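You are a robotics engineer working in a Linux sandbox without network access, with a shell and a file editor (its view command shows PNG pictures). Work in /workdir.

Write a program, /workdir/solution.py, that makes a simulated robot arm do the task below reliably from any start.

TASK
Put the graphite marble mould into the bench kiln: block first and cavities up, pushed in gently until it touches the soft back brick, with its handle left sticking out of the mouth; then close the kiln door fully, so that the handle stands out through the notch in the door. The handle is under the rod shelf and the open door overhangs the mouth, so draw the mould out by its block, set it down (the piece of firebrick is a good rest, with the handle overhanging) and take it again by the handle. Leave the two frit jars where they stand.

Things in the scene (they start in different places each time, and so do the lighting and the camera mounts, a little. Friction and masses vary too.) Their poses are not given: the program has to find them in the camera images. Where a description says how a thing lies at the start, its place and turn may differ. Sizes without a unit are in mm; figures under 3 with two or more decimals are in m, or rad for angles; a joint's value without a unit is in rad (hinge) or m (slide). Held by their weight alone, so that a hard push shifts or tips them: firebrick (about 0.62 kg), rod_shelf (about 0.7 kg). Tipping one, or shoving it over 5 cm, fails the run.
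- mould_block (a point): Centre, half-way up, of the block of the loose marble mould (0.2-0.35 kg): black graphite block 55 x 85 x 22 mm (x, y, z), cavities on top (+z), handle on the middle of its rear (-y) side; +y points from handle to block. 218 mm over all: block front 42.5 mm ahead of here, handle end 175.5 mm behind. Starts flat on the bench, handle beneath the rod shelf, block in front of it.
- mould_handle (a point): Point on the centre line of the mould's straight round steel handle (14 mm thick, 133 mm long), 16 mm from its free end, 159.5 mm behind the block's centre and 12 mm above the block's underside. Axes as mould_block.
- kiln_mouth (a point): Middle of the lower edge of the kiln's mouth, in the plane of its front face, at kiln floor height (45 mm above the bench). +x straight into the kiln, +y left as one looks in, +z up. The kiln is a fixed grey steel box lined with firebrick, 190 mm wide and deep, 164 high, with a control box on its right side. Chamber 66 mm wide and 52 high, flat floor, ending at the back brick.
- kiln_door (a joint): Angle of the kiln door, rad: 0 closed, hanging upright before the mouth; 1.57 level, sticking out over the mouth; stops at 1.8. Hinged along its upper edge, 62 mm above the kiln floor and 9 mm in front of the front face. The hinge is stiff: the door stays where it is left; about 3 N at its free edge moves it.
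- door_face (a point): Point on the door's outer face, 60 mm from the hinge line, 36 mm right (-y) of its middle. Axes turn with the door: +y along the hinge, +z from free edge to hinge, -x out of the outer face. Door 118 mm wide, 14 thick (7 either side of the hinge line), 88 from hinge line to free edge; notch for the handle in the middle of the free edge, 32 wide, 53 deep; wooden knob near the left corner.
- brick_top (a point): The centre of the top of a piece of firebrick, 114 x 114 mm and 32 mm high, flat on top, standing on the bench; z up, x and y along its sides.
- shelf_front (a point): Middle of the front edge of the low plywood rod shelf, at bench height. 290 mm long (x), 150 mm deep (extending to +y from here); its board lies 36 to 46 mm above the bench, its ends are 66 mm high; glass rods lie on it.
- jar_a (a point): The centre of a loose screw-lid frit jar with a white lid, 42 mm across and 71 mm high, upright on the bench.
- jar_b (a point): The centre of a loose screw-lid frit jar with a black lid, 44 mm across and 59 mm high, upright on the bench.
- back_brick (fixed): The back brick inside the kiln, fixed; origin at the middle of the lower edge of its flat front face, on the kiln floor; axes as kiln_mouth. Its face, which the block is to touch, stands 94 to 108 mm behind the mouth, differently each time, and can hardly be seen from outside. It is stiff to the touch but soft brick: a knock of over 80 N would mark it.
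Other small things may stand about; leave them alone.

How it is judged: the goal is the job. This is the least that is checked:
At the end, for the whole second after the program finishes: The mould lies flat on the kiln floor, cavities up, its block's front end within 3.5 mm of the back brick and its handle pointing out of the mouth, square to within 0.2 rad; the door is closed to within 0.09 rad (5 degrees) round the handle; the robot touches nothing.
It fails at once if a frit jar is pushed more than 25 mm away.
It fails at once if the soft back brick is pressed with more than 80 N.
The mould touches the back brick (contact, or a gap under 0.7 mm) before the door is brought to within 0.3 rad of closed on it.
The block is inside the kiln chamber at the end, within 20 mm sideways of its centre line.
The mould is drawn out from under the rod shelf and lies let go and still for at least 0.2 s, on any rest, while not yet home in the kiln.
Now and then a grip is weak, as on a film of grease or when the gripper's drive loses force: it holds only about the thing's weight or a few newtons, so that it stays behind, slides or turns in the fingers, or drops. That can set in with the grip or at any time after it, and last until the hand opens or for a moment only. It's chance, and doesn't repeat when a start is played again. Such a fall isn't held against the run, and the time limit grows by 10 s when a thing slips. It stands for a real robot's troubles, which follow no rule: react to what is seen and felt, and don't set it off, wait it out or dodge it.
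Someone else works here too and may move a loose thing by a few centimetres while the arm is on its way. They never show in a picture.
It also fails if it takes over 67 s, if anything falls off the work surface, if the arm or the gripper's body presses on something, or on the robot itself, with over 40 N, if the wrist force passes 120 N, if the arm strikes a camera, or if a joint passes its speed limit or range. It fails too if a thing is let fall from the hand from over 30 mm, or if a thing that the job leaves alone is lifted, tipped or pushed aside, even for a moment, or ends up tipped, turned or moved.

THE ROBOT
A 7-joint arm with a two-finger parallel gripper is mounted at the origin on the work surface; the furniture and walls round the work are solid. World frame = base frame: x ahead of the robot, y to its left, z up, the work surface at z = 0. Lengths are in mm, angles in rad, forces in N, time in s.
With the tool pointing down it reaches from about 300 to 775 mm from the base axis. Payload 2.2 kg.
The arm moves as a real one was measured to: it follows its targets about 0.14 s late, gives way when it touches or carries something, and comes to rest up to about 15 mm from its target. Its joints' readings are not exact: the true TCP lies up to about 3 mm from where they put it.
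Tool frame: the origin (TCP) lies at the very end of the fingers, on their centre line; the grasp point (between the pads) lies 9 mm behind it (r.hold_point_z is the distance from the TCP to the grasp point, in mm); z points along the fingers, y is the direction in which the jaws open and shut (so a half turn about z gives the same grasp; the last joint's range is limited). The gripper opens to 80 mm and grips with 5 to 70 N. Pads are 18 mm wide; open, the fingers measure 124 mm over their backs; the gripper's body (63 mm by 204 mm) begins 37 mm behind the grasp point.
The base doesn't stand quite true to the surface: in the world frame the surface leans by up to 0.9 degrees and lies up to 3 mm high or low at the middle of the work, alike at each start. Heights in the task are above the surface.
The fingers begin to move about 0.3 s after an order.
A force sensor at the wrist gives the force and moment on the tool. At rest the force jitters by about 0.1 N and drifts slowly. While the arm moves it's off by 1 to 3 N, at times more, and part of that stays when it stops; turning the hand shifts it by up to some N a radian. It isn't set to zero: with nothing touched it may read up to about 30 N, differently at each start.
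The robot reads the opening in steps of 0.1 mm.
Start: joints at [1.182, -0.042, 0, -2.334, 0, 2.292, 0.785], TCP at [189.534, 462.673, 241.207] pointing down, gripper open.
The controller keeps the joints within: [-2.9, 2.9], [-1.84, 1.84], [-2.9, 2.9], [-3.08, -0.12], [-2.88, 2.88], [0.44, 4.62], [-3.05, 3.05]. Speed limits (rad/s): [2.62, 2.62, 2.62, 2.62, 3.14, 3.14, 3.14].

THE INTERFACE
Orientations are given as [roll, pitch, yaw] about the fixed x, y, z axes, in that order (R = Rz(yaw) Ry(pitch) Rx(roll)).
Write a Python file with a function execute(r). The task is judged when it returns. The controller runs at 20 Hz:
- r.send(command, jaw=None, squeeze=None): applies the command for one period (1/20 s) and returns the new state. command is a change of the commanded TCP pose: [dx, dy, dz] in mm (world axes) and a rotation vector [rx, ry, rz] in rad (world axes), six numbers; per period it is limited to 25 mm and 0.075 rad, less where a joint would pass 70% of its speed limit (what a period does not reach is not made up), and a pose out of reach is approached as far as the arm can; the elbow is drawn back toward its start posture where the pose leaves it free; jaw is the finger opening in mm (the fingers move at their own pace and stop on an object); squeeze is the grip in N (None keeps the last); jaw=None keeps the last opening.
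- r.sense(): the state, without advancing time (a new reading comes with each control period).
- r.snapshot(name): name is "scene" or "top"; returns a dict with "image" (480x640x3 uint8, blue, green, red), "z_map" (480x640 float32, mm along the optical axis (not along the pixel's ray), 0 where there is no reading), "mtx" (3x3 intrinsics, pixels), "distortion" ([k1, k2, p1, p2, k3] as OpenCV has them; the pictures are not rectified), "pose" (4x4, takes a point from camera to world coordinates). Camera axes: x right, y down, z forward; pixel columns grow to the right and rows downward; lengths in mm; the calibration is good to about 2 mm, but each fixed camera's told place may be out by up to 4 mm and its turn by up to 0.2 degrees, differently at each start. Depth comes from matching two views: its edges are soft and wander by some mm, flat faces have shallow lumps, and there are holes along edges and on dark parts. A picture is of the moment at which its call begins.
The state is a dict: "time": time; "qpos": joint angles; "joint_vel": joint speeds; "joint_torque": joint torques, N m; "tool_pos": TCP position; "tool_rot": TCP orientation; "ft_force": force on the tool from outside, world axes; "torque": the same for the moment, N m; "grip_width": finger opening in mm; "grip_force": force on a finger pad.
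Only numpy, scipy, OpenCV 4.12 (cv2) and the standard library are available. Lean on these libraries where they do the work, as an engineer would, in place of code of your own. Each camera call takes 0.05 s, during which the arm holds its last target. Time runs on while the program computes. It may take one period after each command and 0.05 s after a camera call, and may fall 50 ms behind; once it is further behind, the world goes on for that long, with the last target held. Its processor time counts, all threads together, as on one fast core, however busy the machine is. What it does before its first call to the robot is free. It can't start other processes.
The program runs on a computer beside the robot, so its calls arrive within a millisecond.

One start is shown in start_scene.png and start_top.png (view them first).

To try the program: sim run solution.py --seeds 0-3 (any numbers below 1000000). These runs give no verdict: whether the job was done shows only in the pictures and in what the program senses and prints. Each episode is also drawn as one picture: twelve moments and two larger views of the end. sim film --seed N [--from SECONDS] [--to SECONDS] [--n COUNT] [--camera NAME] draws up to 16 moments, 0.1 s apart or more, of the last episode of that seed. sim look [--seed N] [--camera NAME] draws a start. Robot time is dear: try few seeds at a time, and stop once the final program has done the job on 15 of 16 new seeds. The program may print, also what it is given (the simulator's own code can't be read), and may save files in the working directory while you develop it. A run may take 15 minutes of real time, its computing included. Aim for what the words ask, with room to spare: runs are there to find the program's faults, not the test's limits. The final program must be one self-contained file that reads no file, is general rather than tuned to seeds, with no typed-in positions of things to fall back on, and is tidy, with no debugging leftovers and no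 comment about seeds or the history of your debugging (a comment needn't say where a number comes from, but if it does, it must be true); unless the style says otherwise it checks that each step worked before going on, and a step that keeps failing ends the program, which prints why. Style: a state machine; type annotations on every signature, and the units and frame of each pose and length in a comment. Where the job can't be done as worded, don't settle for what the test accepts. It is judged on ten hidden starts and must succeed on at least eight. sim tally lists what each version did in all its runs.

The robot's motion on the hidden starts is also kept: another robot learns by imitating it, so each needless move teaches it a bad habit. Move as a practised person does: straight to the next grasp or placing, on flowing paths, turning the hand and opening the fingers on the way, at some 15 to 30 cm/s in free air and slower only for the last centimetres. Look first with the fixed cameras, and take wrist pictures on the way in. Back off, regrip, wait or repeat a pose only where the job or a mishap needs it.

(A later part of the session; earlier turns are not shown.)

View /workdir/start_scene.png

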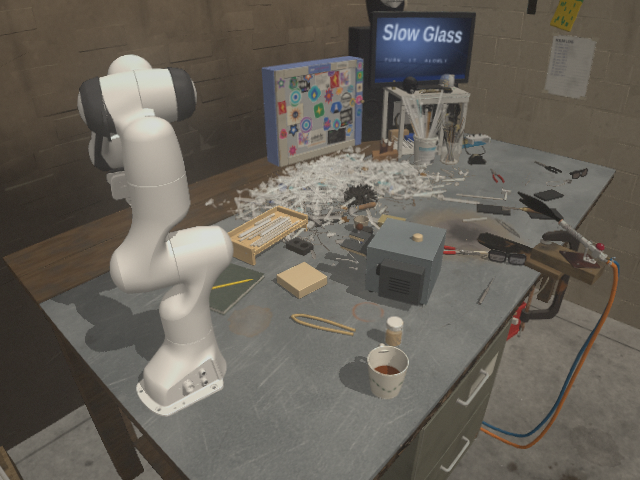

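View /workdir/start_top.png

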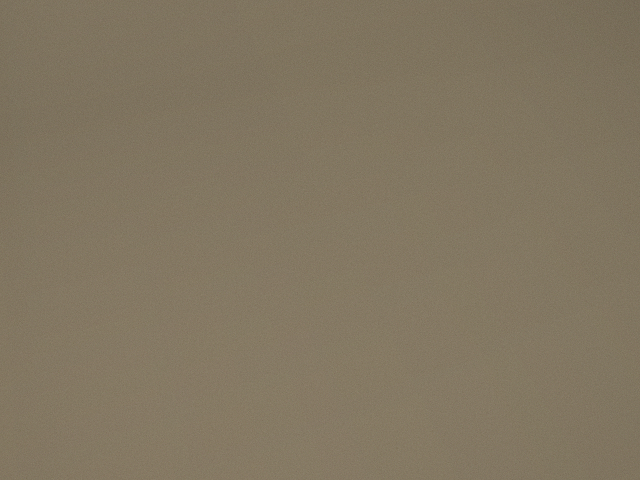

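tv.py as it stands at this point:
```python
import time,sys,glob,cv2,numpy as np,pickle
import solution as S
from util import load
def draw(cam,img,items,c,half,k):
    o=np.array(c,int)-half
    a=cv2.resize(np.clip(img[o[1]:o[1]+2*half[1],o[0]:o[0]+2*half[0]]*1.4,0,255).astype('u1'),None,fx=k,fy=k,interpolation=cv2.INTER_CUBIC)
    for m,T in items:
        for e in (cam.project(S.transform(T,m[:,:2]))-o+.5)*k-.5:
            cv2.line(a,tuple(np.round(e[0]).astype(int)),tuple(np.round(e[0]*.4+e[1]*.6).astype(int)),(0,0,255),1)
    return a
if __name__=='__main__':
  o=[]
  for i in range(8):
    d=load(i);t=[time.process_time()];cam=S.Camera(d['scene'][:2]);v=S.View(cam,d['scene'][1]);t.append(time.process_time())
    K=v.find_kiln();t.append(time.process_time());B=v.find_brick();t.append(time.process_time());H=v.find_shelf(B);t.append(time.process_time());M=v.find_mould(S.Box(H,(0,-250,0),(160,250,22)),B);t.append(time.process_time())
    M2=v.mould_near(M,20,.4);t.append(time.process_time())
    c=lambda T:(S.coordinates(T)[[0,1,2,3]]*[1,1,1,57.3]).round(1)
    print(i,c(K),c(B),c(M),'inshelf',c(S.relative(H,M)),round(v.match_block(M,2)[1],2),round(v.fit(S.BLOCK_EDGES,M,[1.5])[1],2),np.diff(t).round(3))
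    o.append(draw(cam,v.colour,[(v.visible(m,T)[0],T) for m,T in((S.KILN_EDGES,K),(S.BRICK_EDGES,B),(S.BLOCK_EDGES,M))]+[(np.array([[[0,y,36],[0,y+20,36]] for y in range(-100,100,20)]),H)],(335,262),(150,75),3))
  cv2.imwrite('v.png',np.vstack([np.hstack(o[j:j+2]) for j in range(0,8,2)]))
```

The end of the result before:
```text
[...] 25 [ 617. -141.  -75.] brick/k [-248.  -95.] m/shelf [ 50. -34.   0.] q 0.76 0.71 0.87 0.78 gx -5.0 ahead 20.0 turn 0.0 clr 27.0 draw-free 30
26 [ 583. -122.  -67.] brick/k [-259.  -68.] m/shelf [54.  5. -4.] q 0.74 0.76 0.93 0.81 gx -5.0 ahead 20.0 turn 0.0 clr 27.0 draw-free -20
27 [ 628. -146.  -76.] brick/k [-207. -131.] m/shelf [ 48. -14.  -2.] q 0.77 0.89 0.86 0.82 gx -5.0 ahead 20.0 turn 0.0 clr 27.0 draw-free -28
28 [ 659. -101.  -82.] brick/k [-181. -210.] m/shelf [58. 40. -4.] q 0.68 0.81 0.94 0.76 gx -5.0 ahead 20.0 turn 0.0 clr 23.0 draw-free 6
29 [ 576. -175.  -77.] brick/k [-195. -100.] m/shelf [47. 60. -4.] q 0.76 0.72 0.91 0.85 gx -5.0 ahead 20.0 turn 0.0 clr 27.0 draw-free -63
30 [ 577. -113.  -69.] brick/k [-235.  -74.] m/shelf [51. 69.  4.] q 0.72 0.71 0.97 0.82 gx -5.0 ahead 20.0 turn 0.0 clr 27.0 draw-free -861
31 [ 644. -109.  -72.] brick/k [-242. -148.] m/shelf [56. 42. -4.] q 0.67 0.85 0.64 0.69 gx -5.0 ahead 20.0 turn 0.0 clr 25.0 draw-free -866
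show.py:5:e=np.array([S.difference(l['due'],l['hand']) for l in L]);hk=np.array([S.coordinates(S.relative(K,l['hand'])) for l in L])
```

```bash
cd /workdir && cat solution.py harness.txt > dev.py; sim run dev.py --seeds 28; sim run dev.py --seeds 2
```

```text
seed 28: ran (22.0 s)
  peaks (forces smoothed over 0.04 s; joint_speed as a share of its limit): {'wrist_N': 17.55, 'joint_speed': 0.46}
  printed:
    kiln [658.7, -100.8, 0.0, -82.5] brick [427.1, 50.9, 0.0, 70.4] mould [557.5, 260.5, 0.0, -95.8] plane 3.3
    15.05 seat end: held/kiln [95.3, -0.3, 46.8, 0.2, 0.0, 0.0] hand/kiln [-95.2, 0.0, 53.7, 0.2, -54.6, 12.6] w 12.8
    The mould is home and the door is shut.
    0.6:[-0.1, 0.1, -0.1] 1.1:[-0.1, 0.1, 0.1] 1.7:[0.1, 0.1, -0.3] 2.1:[0.1, -0.3, 0.3] CORRECT[ 0.   0.  -0.7] 4.0:None 8.0:[-1.7, -3.0, 0.8] 8.5:[-1.6, -2.8, 1.1] 9.1:[-1.4, -2.9, 1.0] 9.4:[-1.5, -2.9, 0.9] 10.4:[-1.6, -4.1, 0.5] CORRECT[-4.1 -0.6 -0. ] 11.8:[4.8, -6.3, 0.3]
    door tip x -16.1 expected -22.9
    log 1181324
seed 28 drawn, picture: /workdir/pics/film_55_28.png
1 run
seed 2: ran (21.61 s, 0.21 s of it while the program computed)
  peaks (forces smoothed over 0.04 s; joint_speed as a share of its limit): {'wrist_N': 15.27, 'joint_speed': 0.42}
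  printed:
    kiln [625.3, -83.4, 0.0, -81.0] brick [473.7, 109.5, 0.0, 76.6] mould [480.8, 319.5, 0.0, -97.0] plane 4.4
    14.66 seat end: held/kiln [103.2, -0.2, 45.6, 0.3, 0.1, 0.1] hand/kiln [-87.0, -0.1, 52.6, 0.3, -54.7, 12.7] w 12.8
    The mould is home and the door is shut.
    0.8:[0.1, 0.0, -0.1] 1.4:[-0.0, 0.0, 0.1] 2.0:[-0.0, -0.1, -0.2] CORRECT[-0. -0.  4.] 4.0:[0.4, -6.0, 0.3] 7.8:[-1.4, -3.8, 1.6] 8.3:[-1.0, -3.3, 0.5] 9.0:[-1.4, -4.0, 1.1] 10.0:[-1.3, -5.5, 0.4] CORRECT[-5.4 -0.9 -0. ] 11.1:[2.7, -4.6, -0.0]
    door tip x -15.1 expected -22.9
    log 48104
seed 2 drawn, picture: /workdir/pics/film_56_2.png
1 run
```

View /workdir/pics/film_55_28.png

```bash
cd /workdir && sim tally | tail -4; cat show.py
```

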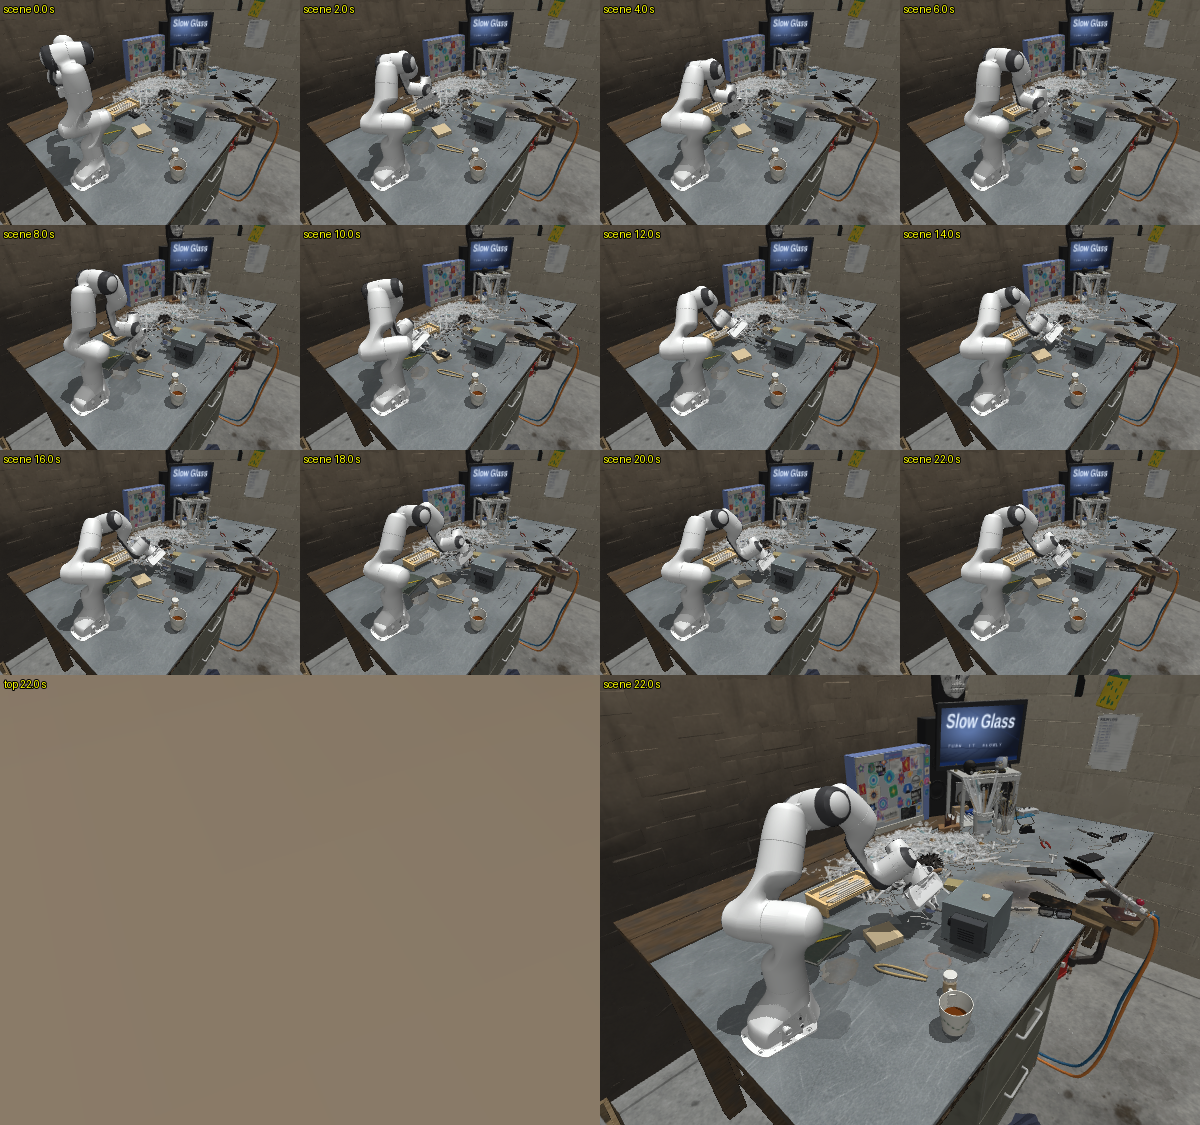

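```text
version 18, dev.py: 1 runs, on seeds 2; peak wrist force 17 N, highest fall 2 mm, largest shift of a thing to be left alone 3 mm
version 19, dev.py: 1 runs, on seeds 1; peak wrist force 9 N, highest fall 0 mm, largest shift of a thing to be left alone 1 mm
version 20, dev.py: 2 runs, on seeds 2,28; peak wrist force 18 N, highest fall 0 mm, largest shift of a thing to be left alone 6 mm
The program as it stands hasn't run.
import sys,pickle;from plot import *;import solution as S
L,P,(K,B,H)=pickle.load(open(f'logs/{sys.argv[1]}.pkl','rb'))
if len(sys.argv)>2: L=[l for l in L if float(sys.argv[2])<=l['time']<=float(sys.argv[3])]
g=lambda k:np.array([l[k] for l in L]);R=K[:3,:3]
e=np.array([S.difference(l['due'],l['hand']) for l in L]);hk=np.array([S.coordinates(S.relative(K,l['hand'])) for l in L])
v=np.linalg.norm(np.diff(g('tool_pos'),axis=0,prepend=g('tool_pos')[:1]),axis=1)/np.diff(g('time'),prepend=0)
e=np.array([.7*S.difference(a["due"],a["hand"])+.3*S.difference(b["due"],a["hand"]) for a,b in zip(L,L[:1]+L[:-1])])
plot(g('time'),[('z, speed',np.c_[hk[:,2],v]),('e',np.clip(e[:,:3]@R,-8,8)),('erot',np.clip(e[:,3:]@R*57,-1.5,1.5)),('I',g('I')[:,:3]@R),('F',(g('ft_force')-g('ft_force')[0])@R),('M',(g('torque')-g('torque')[0])@R),('grip',np.c_[g('grip_width'),g('grip_force')]),('qd',g('joint_vel'))],list(g('tag')))
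cam=S.Camera([p[2] for p in P[:2]]);t=[]
for n,tm,s,Hh,_ in P[2:]:
    a=cv2.resize(s['image'][190:320,200:430],None,fx=2.05,fy=2.05,interpolation=cv2.INTER_CUBIC);cv2.putText(a,f'{n} {tm:.1f}',(5,20),0,.6,(0,255,0));t.append(a)
t+=[t[0]*0]*(-len(t)%4);cv2.imwrite('v2.png',np.vstack([np.hstack(t[i:i+4]) for i in range(0,len(t),4)]))
```

```bash
cd /workdir && cat ends.py; python3 ends.py 48104 1181324; cp v.png v3.png; python3 show.py 48104
```

View /workdir/v3.png

View /workdir/v.png

```text
import pickle,sys,cv2,numpy as np
o=[]
for k in sys.argv[1:]:
    L,P,_=pickle.load(open(f'logs/{k}.pkl','rb'));a,b=[p[2]['image'][190:345,205:465] for p in (P[0],P[-1])]
    o.append(cv2.resize(np.hstack([a,b,np.clip(cv2.absdiff(a,b)*3.,0,255).astype('u1')]),None,fx=2.4,fy=2.4,interpolation=cv2.INTER_CUBIC))
cv2.imwrite('v.png',np.vstack(o))
```

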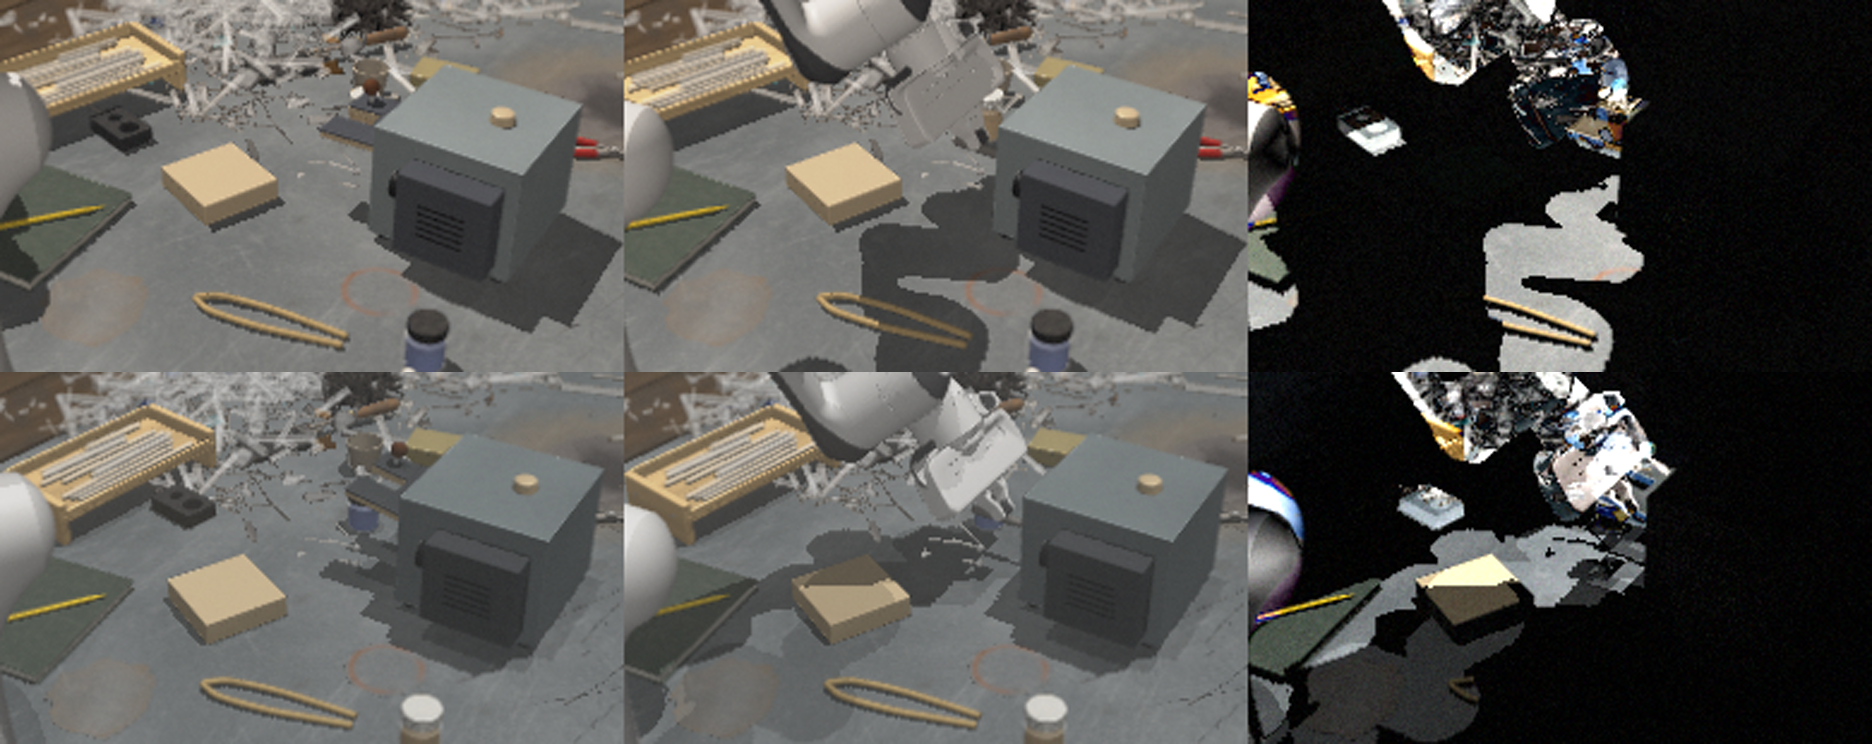

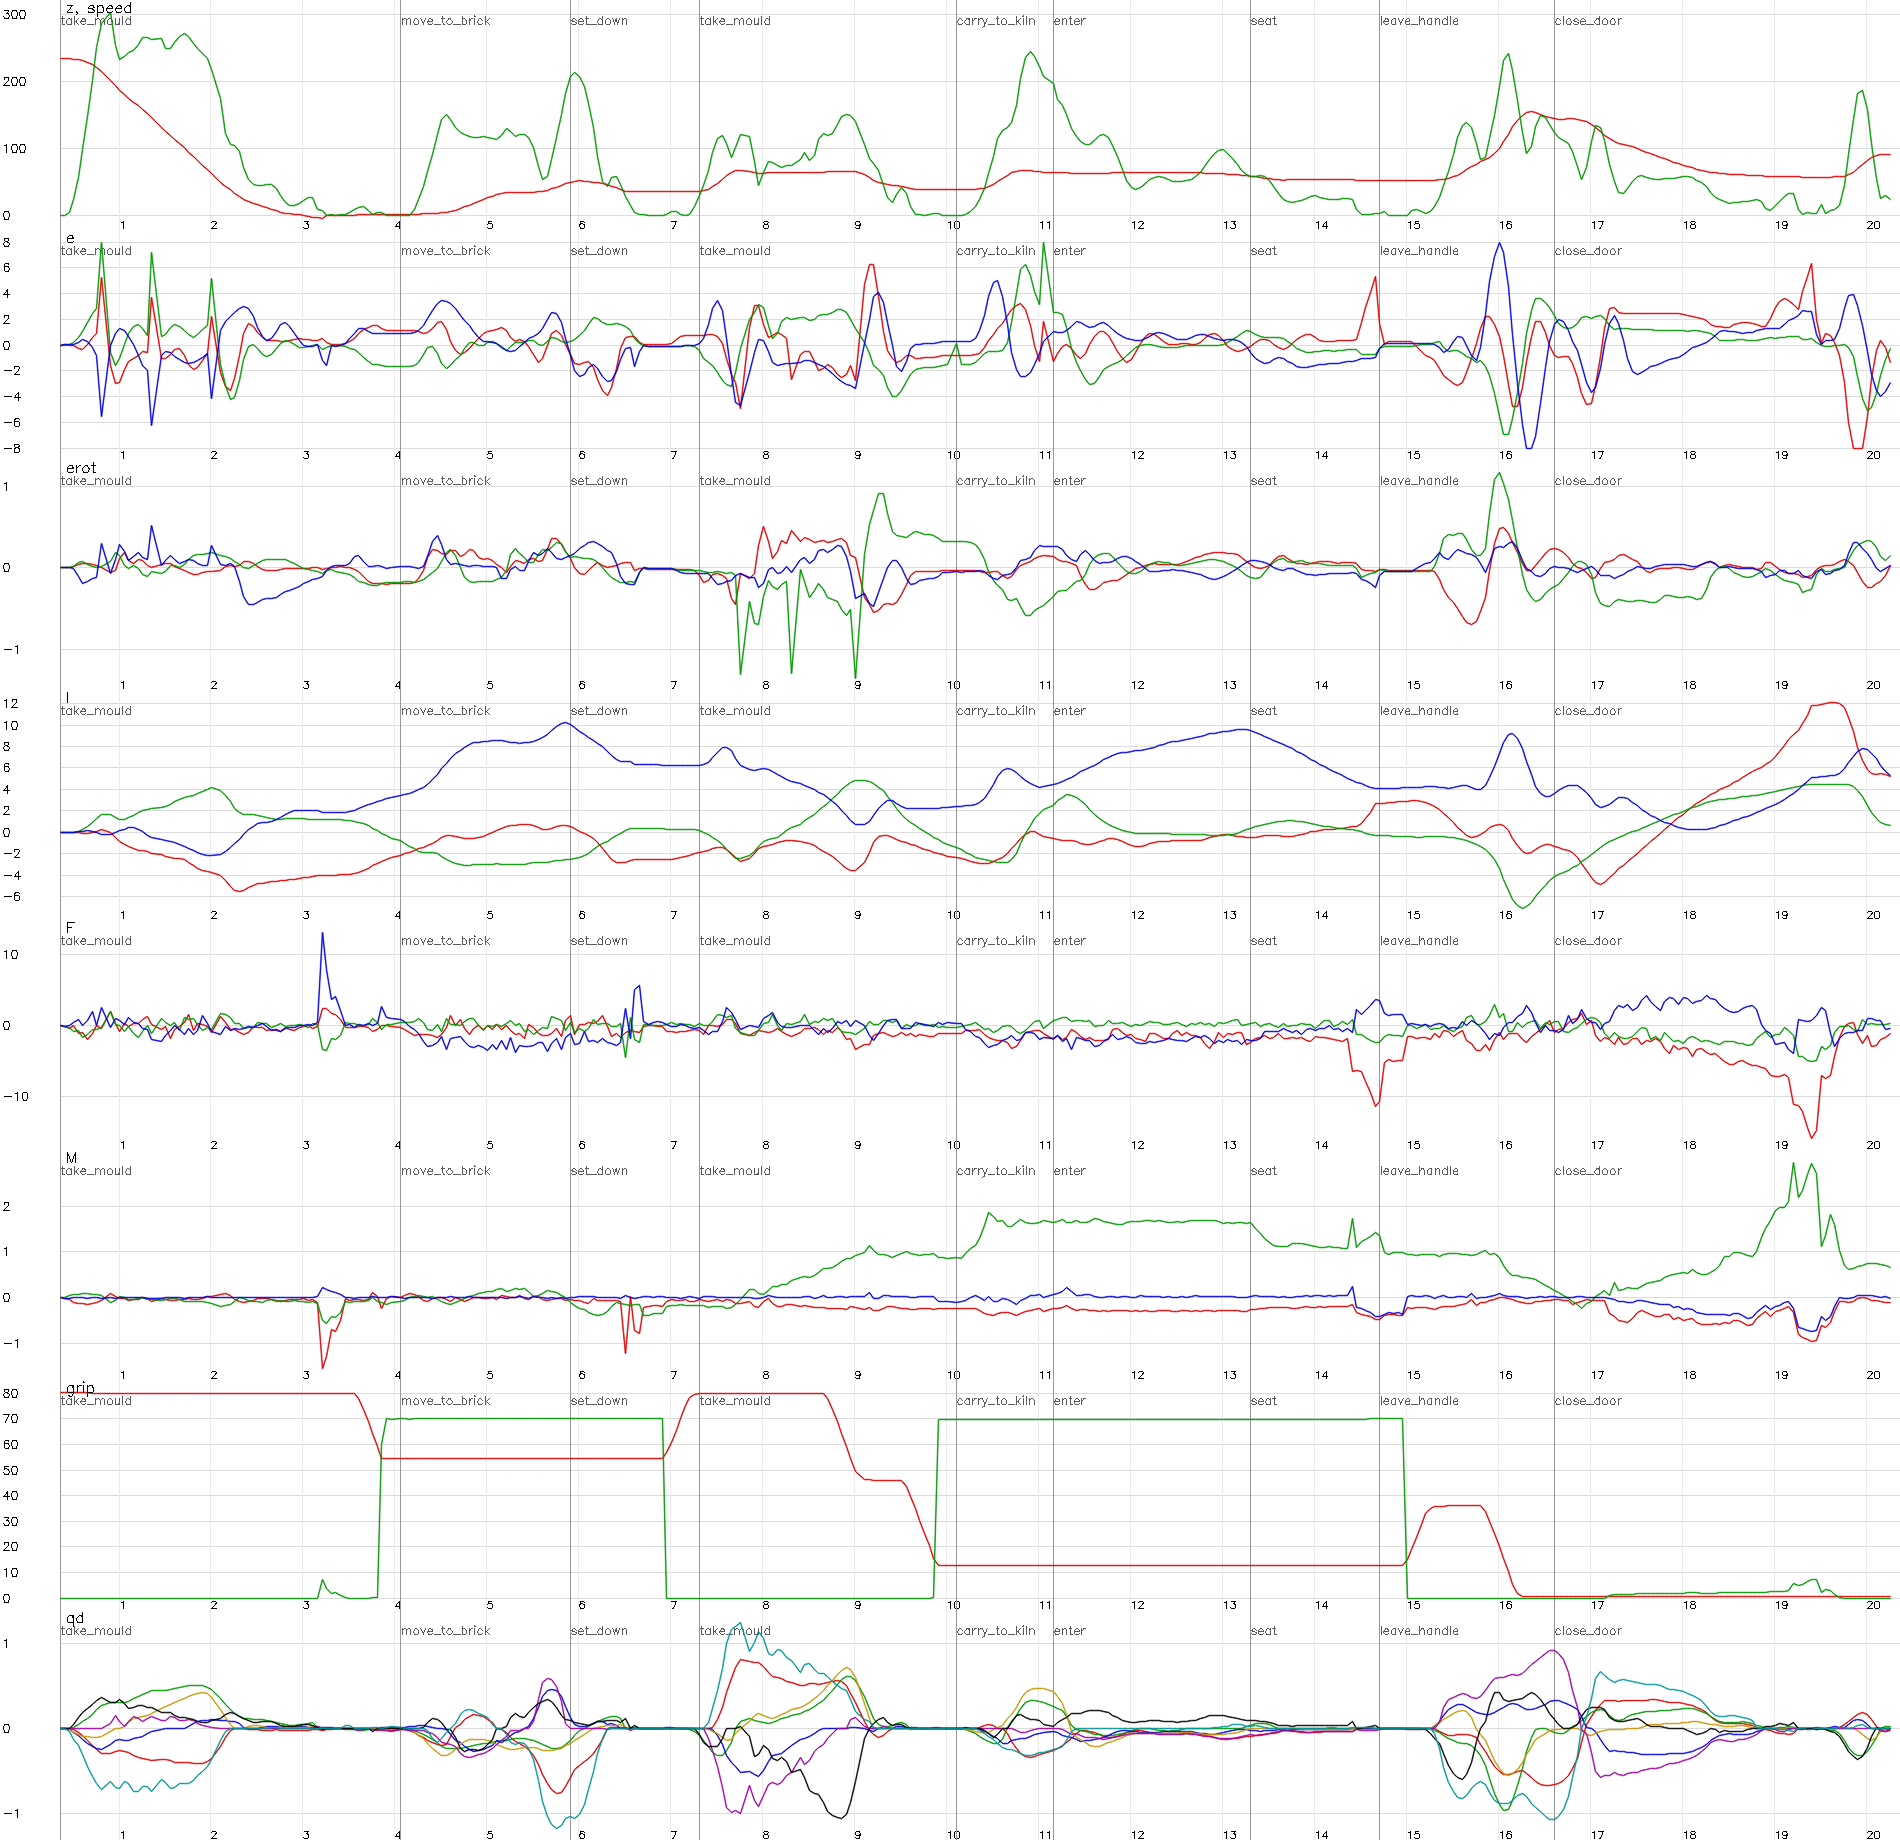

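```bash
cd /workdir && cat > z2.py <<'E'
import pickle,sys,cv2,numpy as np,solution as S
L,P,(K,B,H)=pickle.load(open(f'logs/{sys.argv[1]}.pkl','rb'));cam=S.Camera([p[2] for p in P[:2]]);o=[]
for p in (P[0],P[-2],P[-1]):
    k=8;c=np.array([315,200]);a=cv2.resize(np.clip(p[2]['image'][200:285,315:395]*1.4,0,255).astype('u1'),None,fx=k,fy=k,interpolation=cv2.INTER_CUBIC)
    for x in range(-150,1,50):
        for y in range(50,201,50):
            u=((cam.project(S.transform(K,[x,y,71.]))-c+.5)*k).astype(int);cv2.circle(a,tuple(u),2,(0,0,255),-1);cv2.putText(a,f'{x},{y}',tuple(u+3),0,.35,(0,255,255))
    o.append(a)
cv2.imwrite('v.png',np.hstack(o))
E
python3 z2.py 48104; sim film --seed 2 --from 17.5 --to 21.6 --n 12
```

View /workdir/v.png

```text
picture: /workdir/pics/part_2_2.png
```

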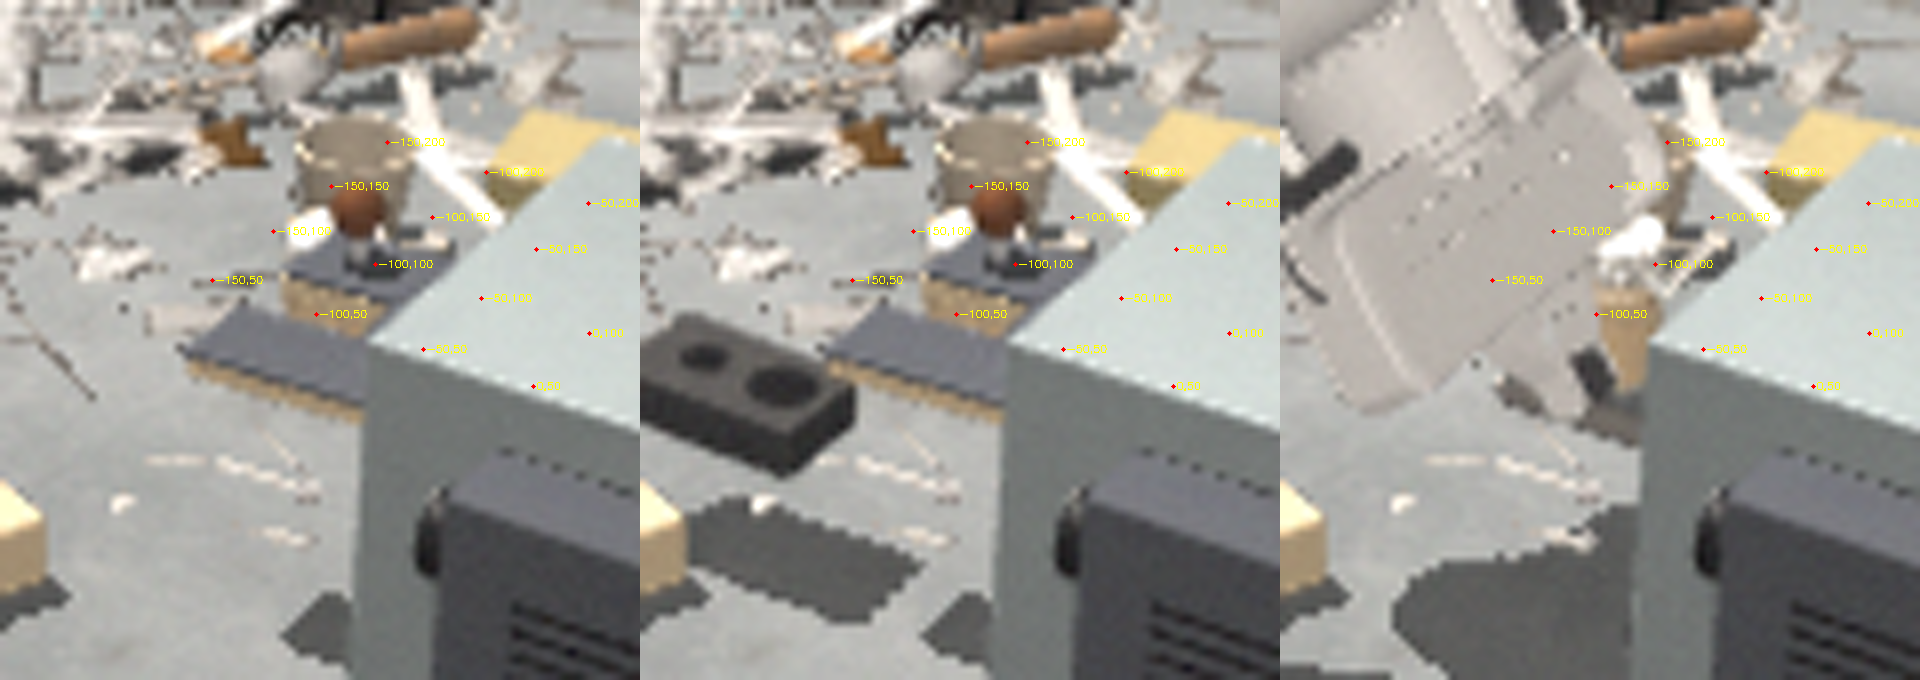

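```bash
cd /workdir && python3 z2.py 1181324; cp v.png v3.png; python3 show.py 1181324 10 22
```

View /workdir/v3.png

View /workdir/v.png

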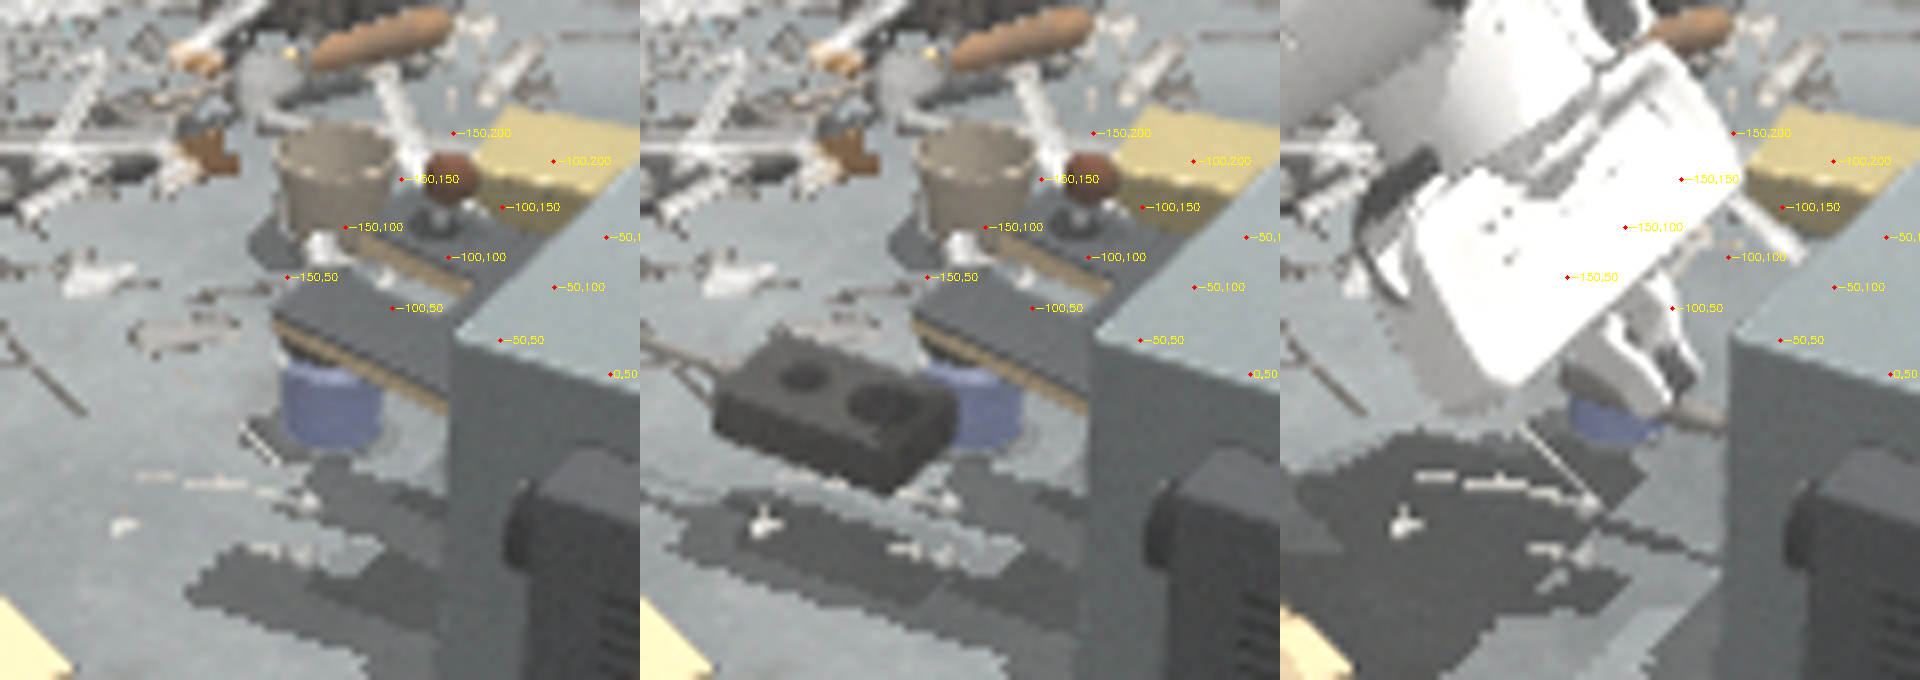

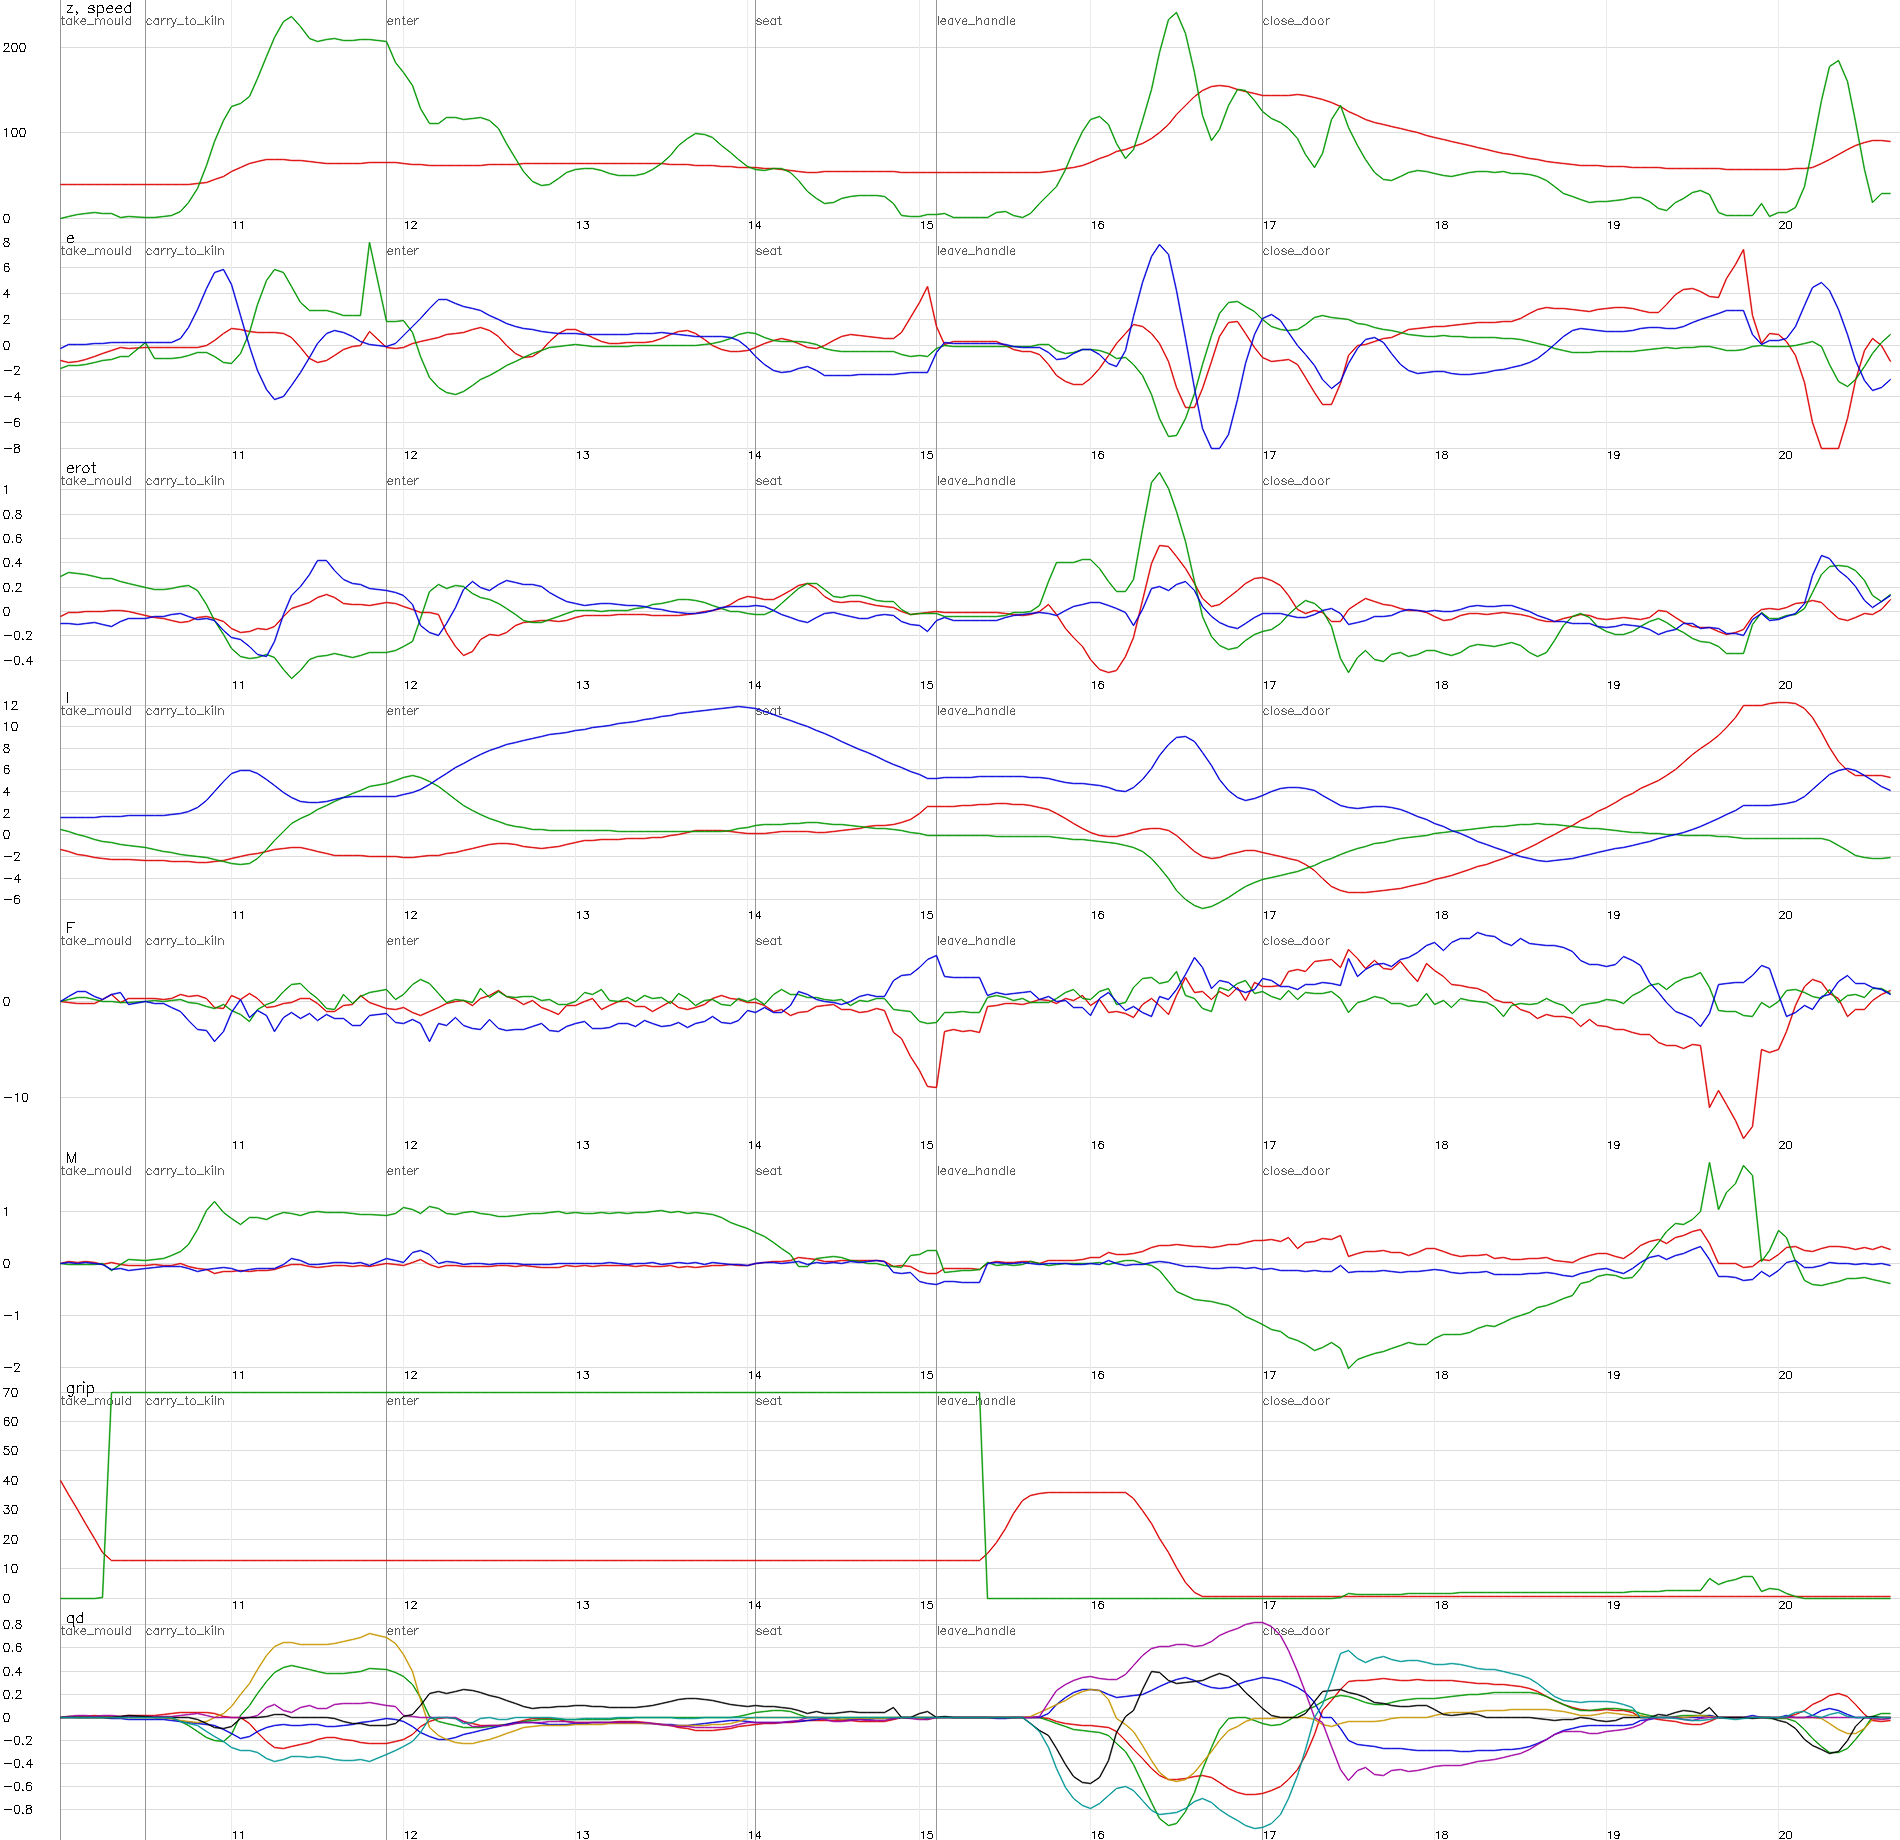

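```bash
cd /workdir && cat > door.py <<'E'
from tv import *
L,P,(K,B,H)=pickle.load(open('logs/1181324.pkl','rb'));cam=S.Camera([p[2] for p in P[:2]])
px=lambda u,v:np.array([315+u/8-.5,200+v/8-.5])
for uv in ((331,450),(279,410),(384,410)): print(S.transform(np.linalg.inv(K),cam.at_height(px(*uv),0.)[0]).round())
A=[];o=[]
M=np.concatenate([S.box_edges((-88,-59,-7),(-10,-16,7),15),S.box_edges((-88,16,-7),(-10,59,7),15)])
for i in range(32):
    d=load(i);cam=S.Camera(d['scene'][:2]);v=S.View(cam,d['scene'][1]);K=v.find_kiln();sc=[]
    an=np.arange(1.2,1.85,.02)
    for a in an:
        T=K@S.pose(-9,0,107,0,a-np.pi/2);pc,_=v.visible(M,T);pc=pc[pc[:,:2,0].max(1)<-40];p,n=v.across(pc,T);off,w=v.nearest_edges(p,n,2);sc.append(np.mean(w*np.exp(-(off/.6)**2)))
    a=an[np.argmax(sc)];A.append(a);T=K@S.pose(-9,0,107,0,a-np.pi/2)
    o.append(draw(cam,v.colour,[(v.visible(M,T)[0],T)],cam.project(S.transform(K,[-60,0,107.])),(38,30),3))
print(np.round(A,2))
cv2.imwrite('v.png',np.vstack([np.hstack(o[j:j+8]) for j in range(0,32,8)]))
E
python3 door.py
```

View /workdir/v.png

```text
[-121.   39.    0.]
[-156.   55.    0.]
[-117.   79.    0.]
[1.66 1.74 1.52 1.68 1.56 1.5  1.56 1.62 1.72 1.54 1.68 1.54 1.56 1.54
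 1.52 1.7  1.66 1.82 1.64 1.66 1.54 1.54 1.66 1.72 1.62 1.6  1.58 1.52
 1.74 1.58 1.56 1.66]
```

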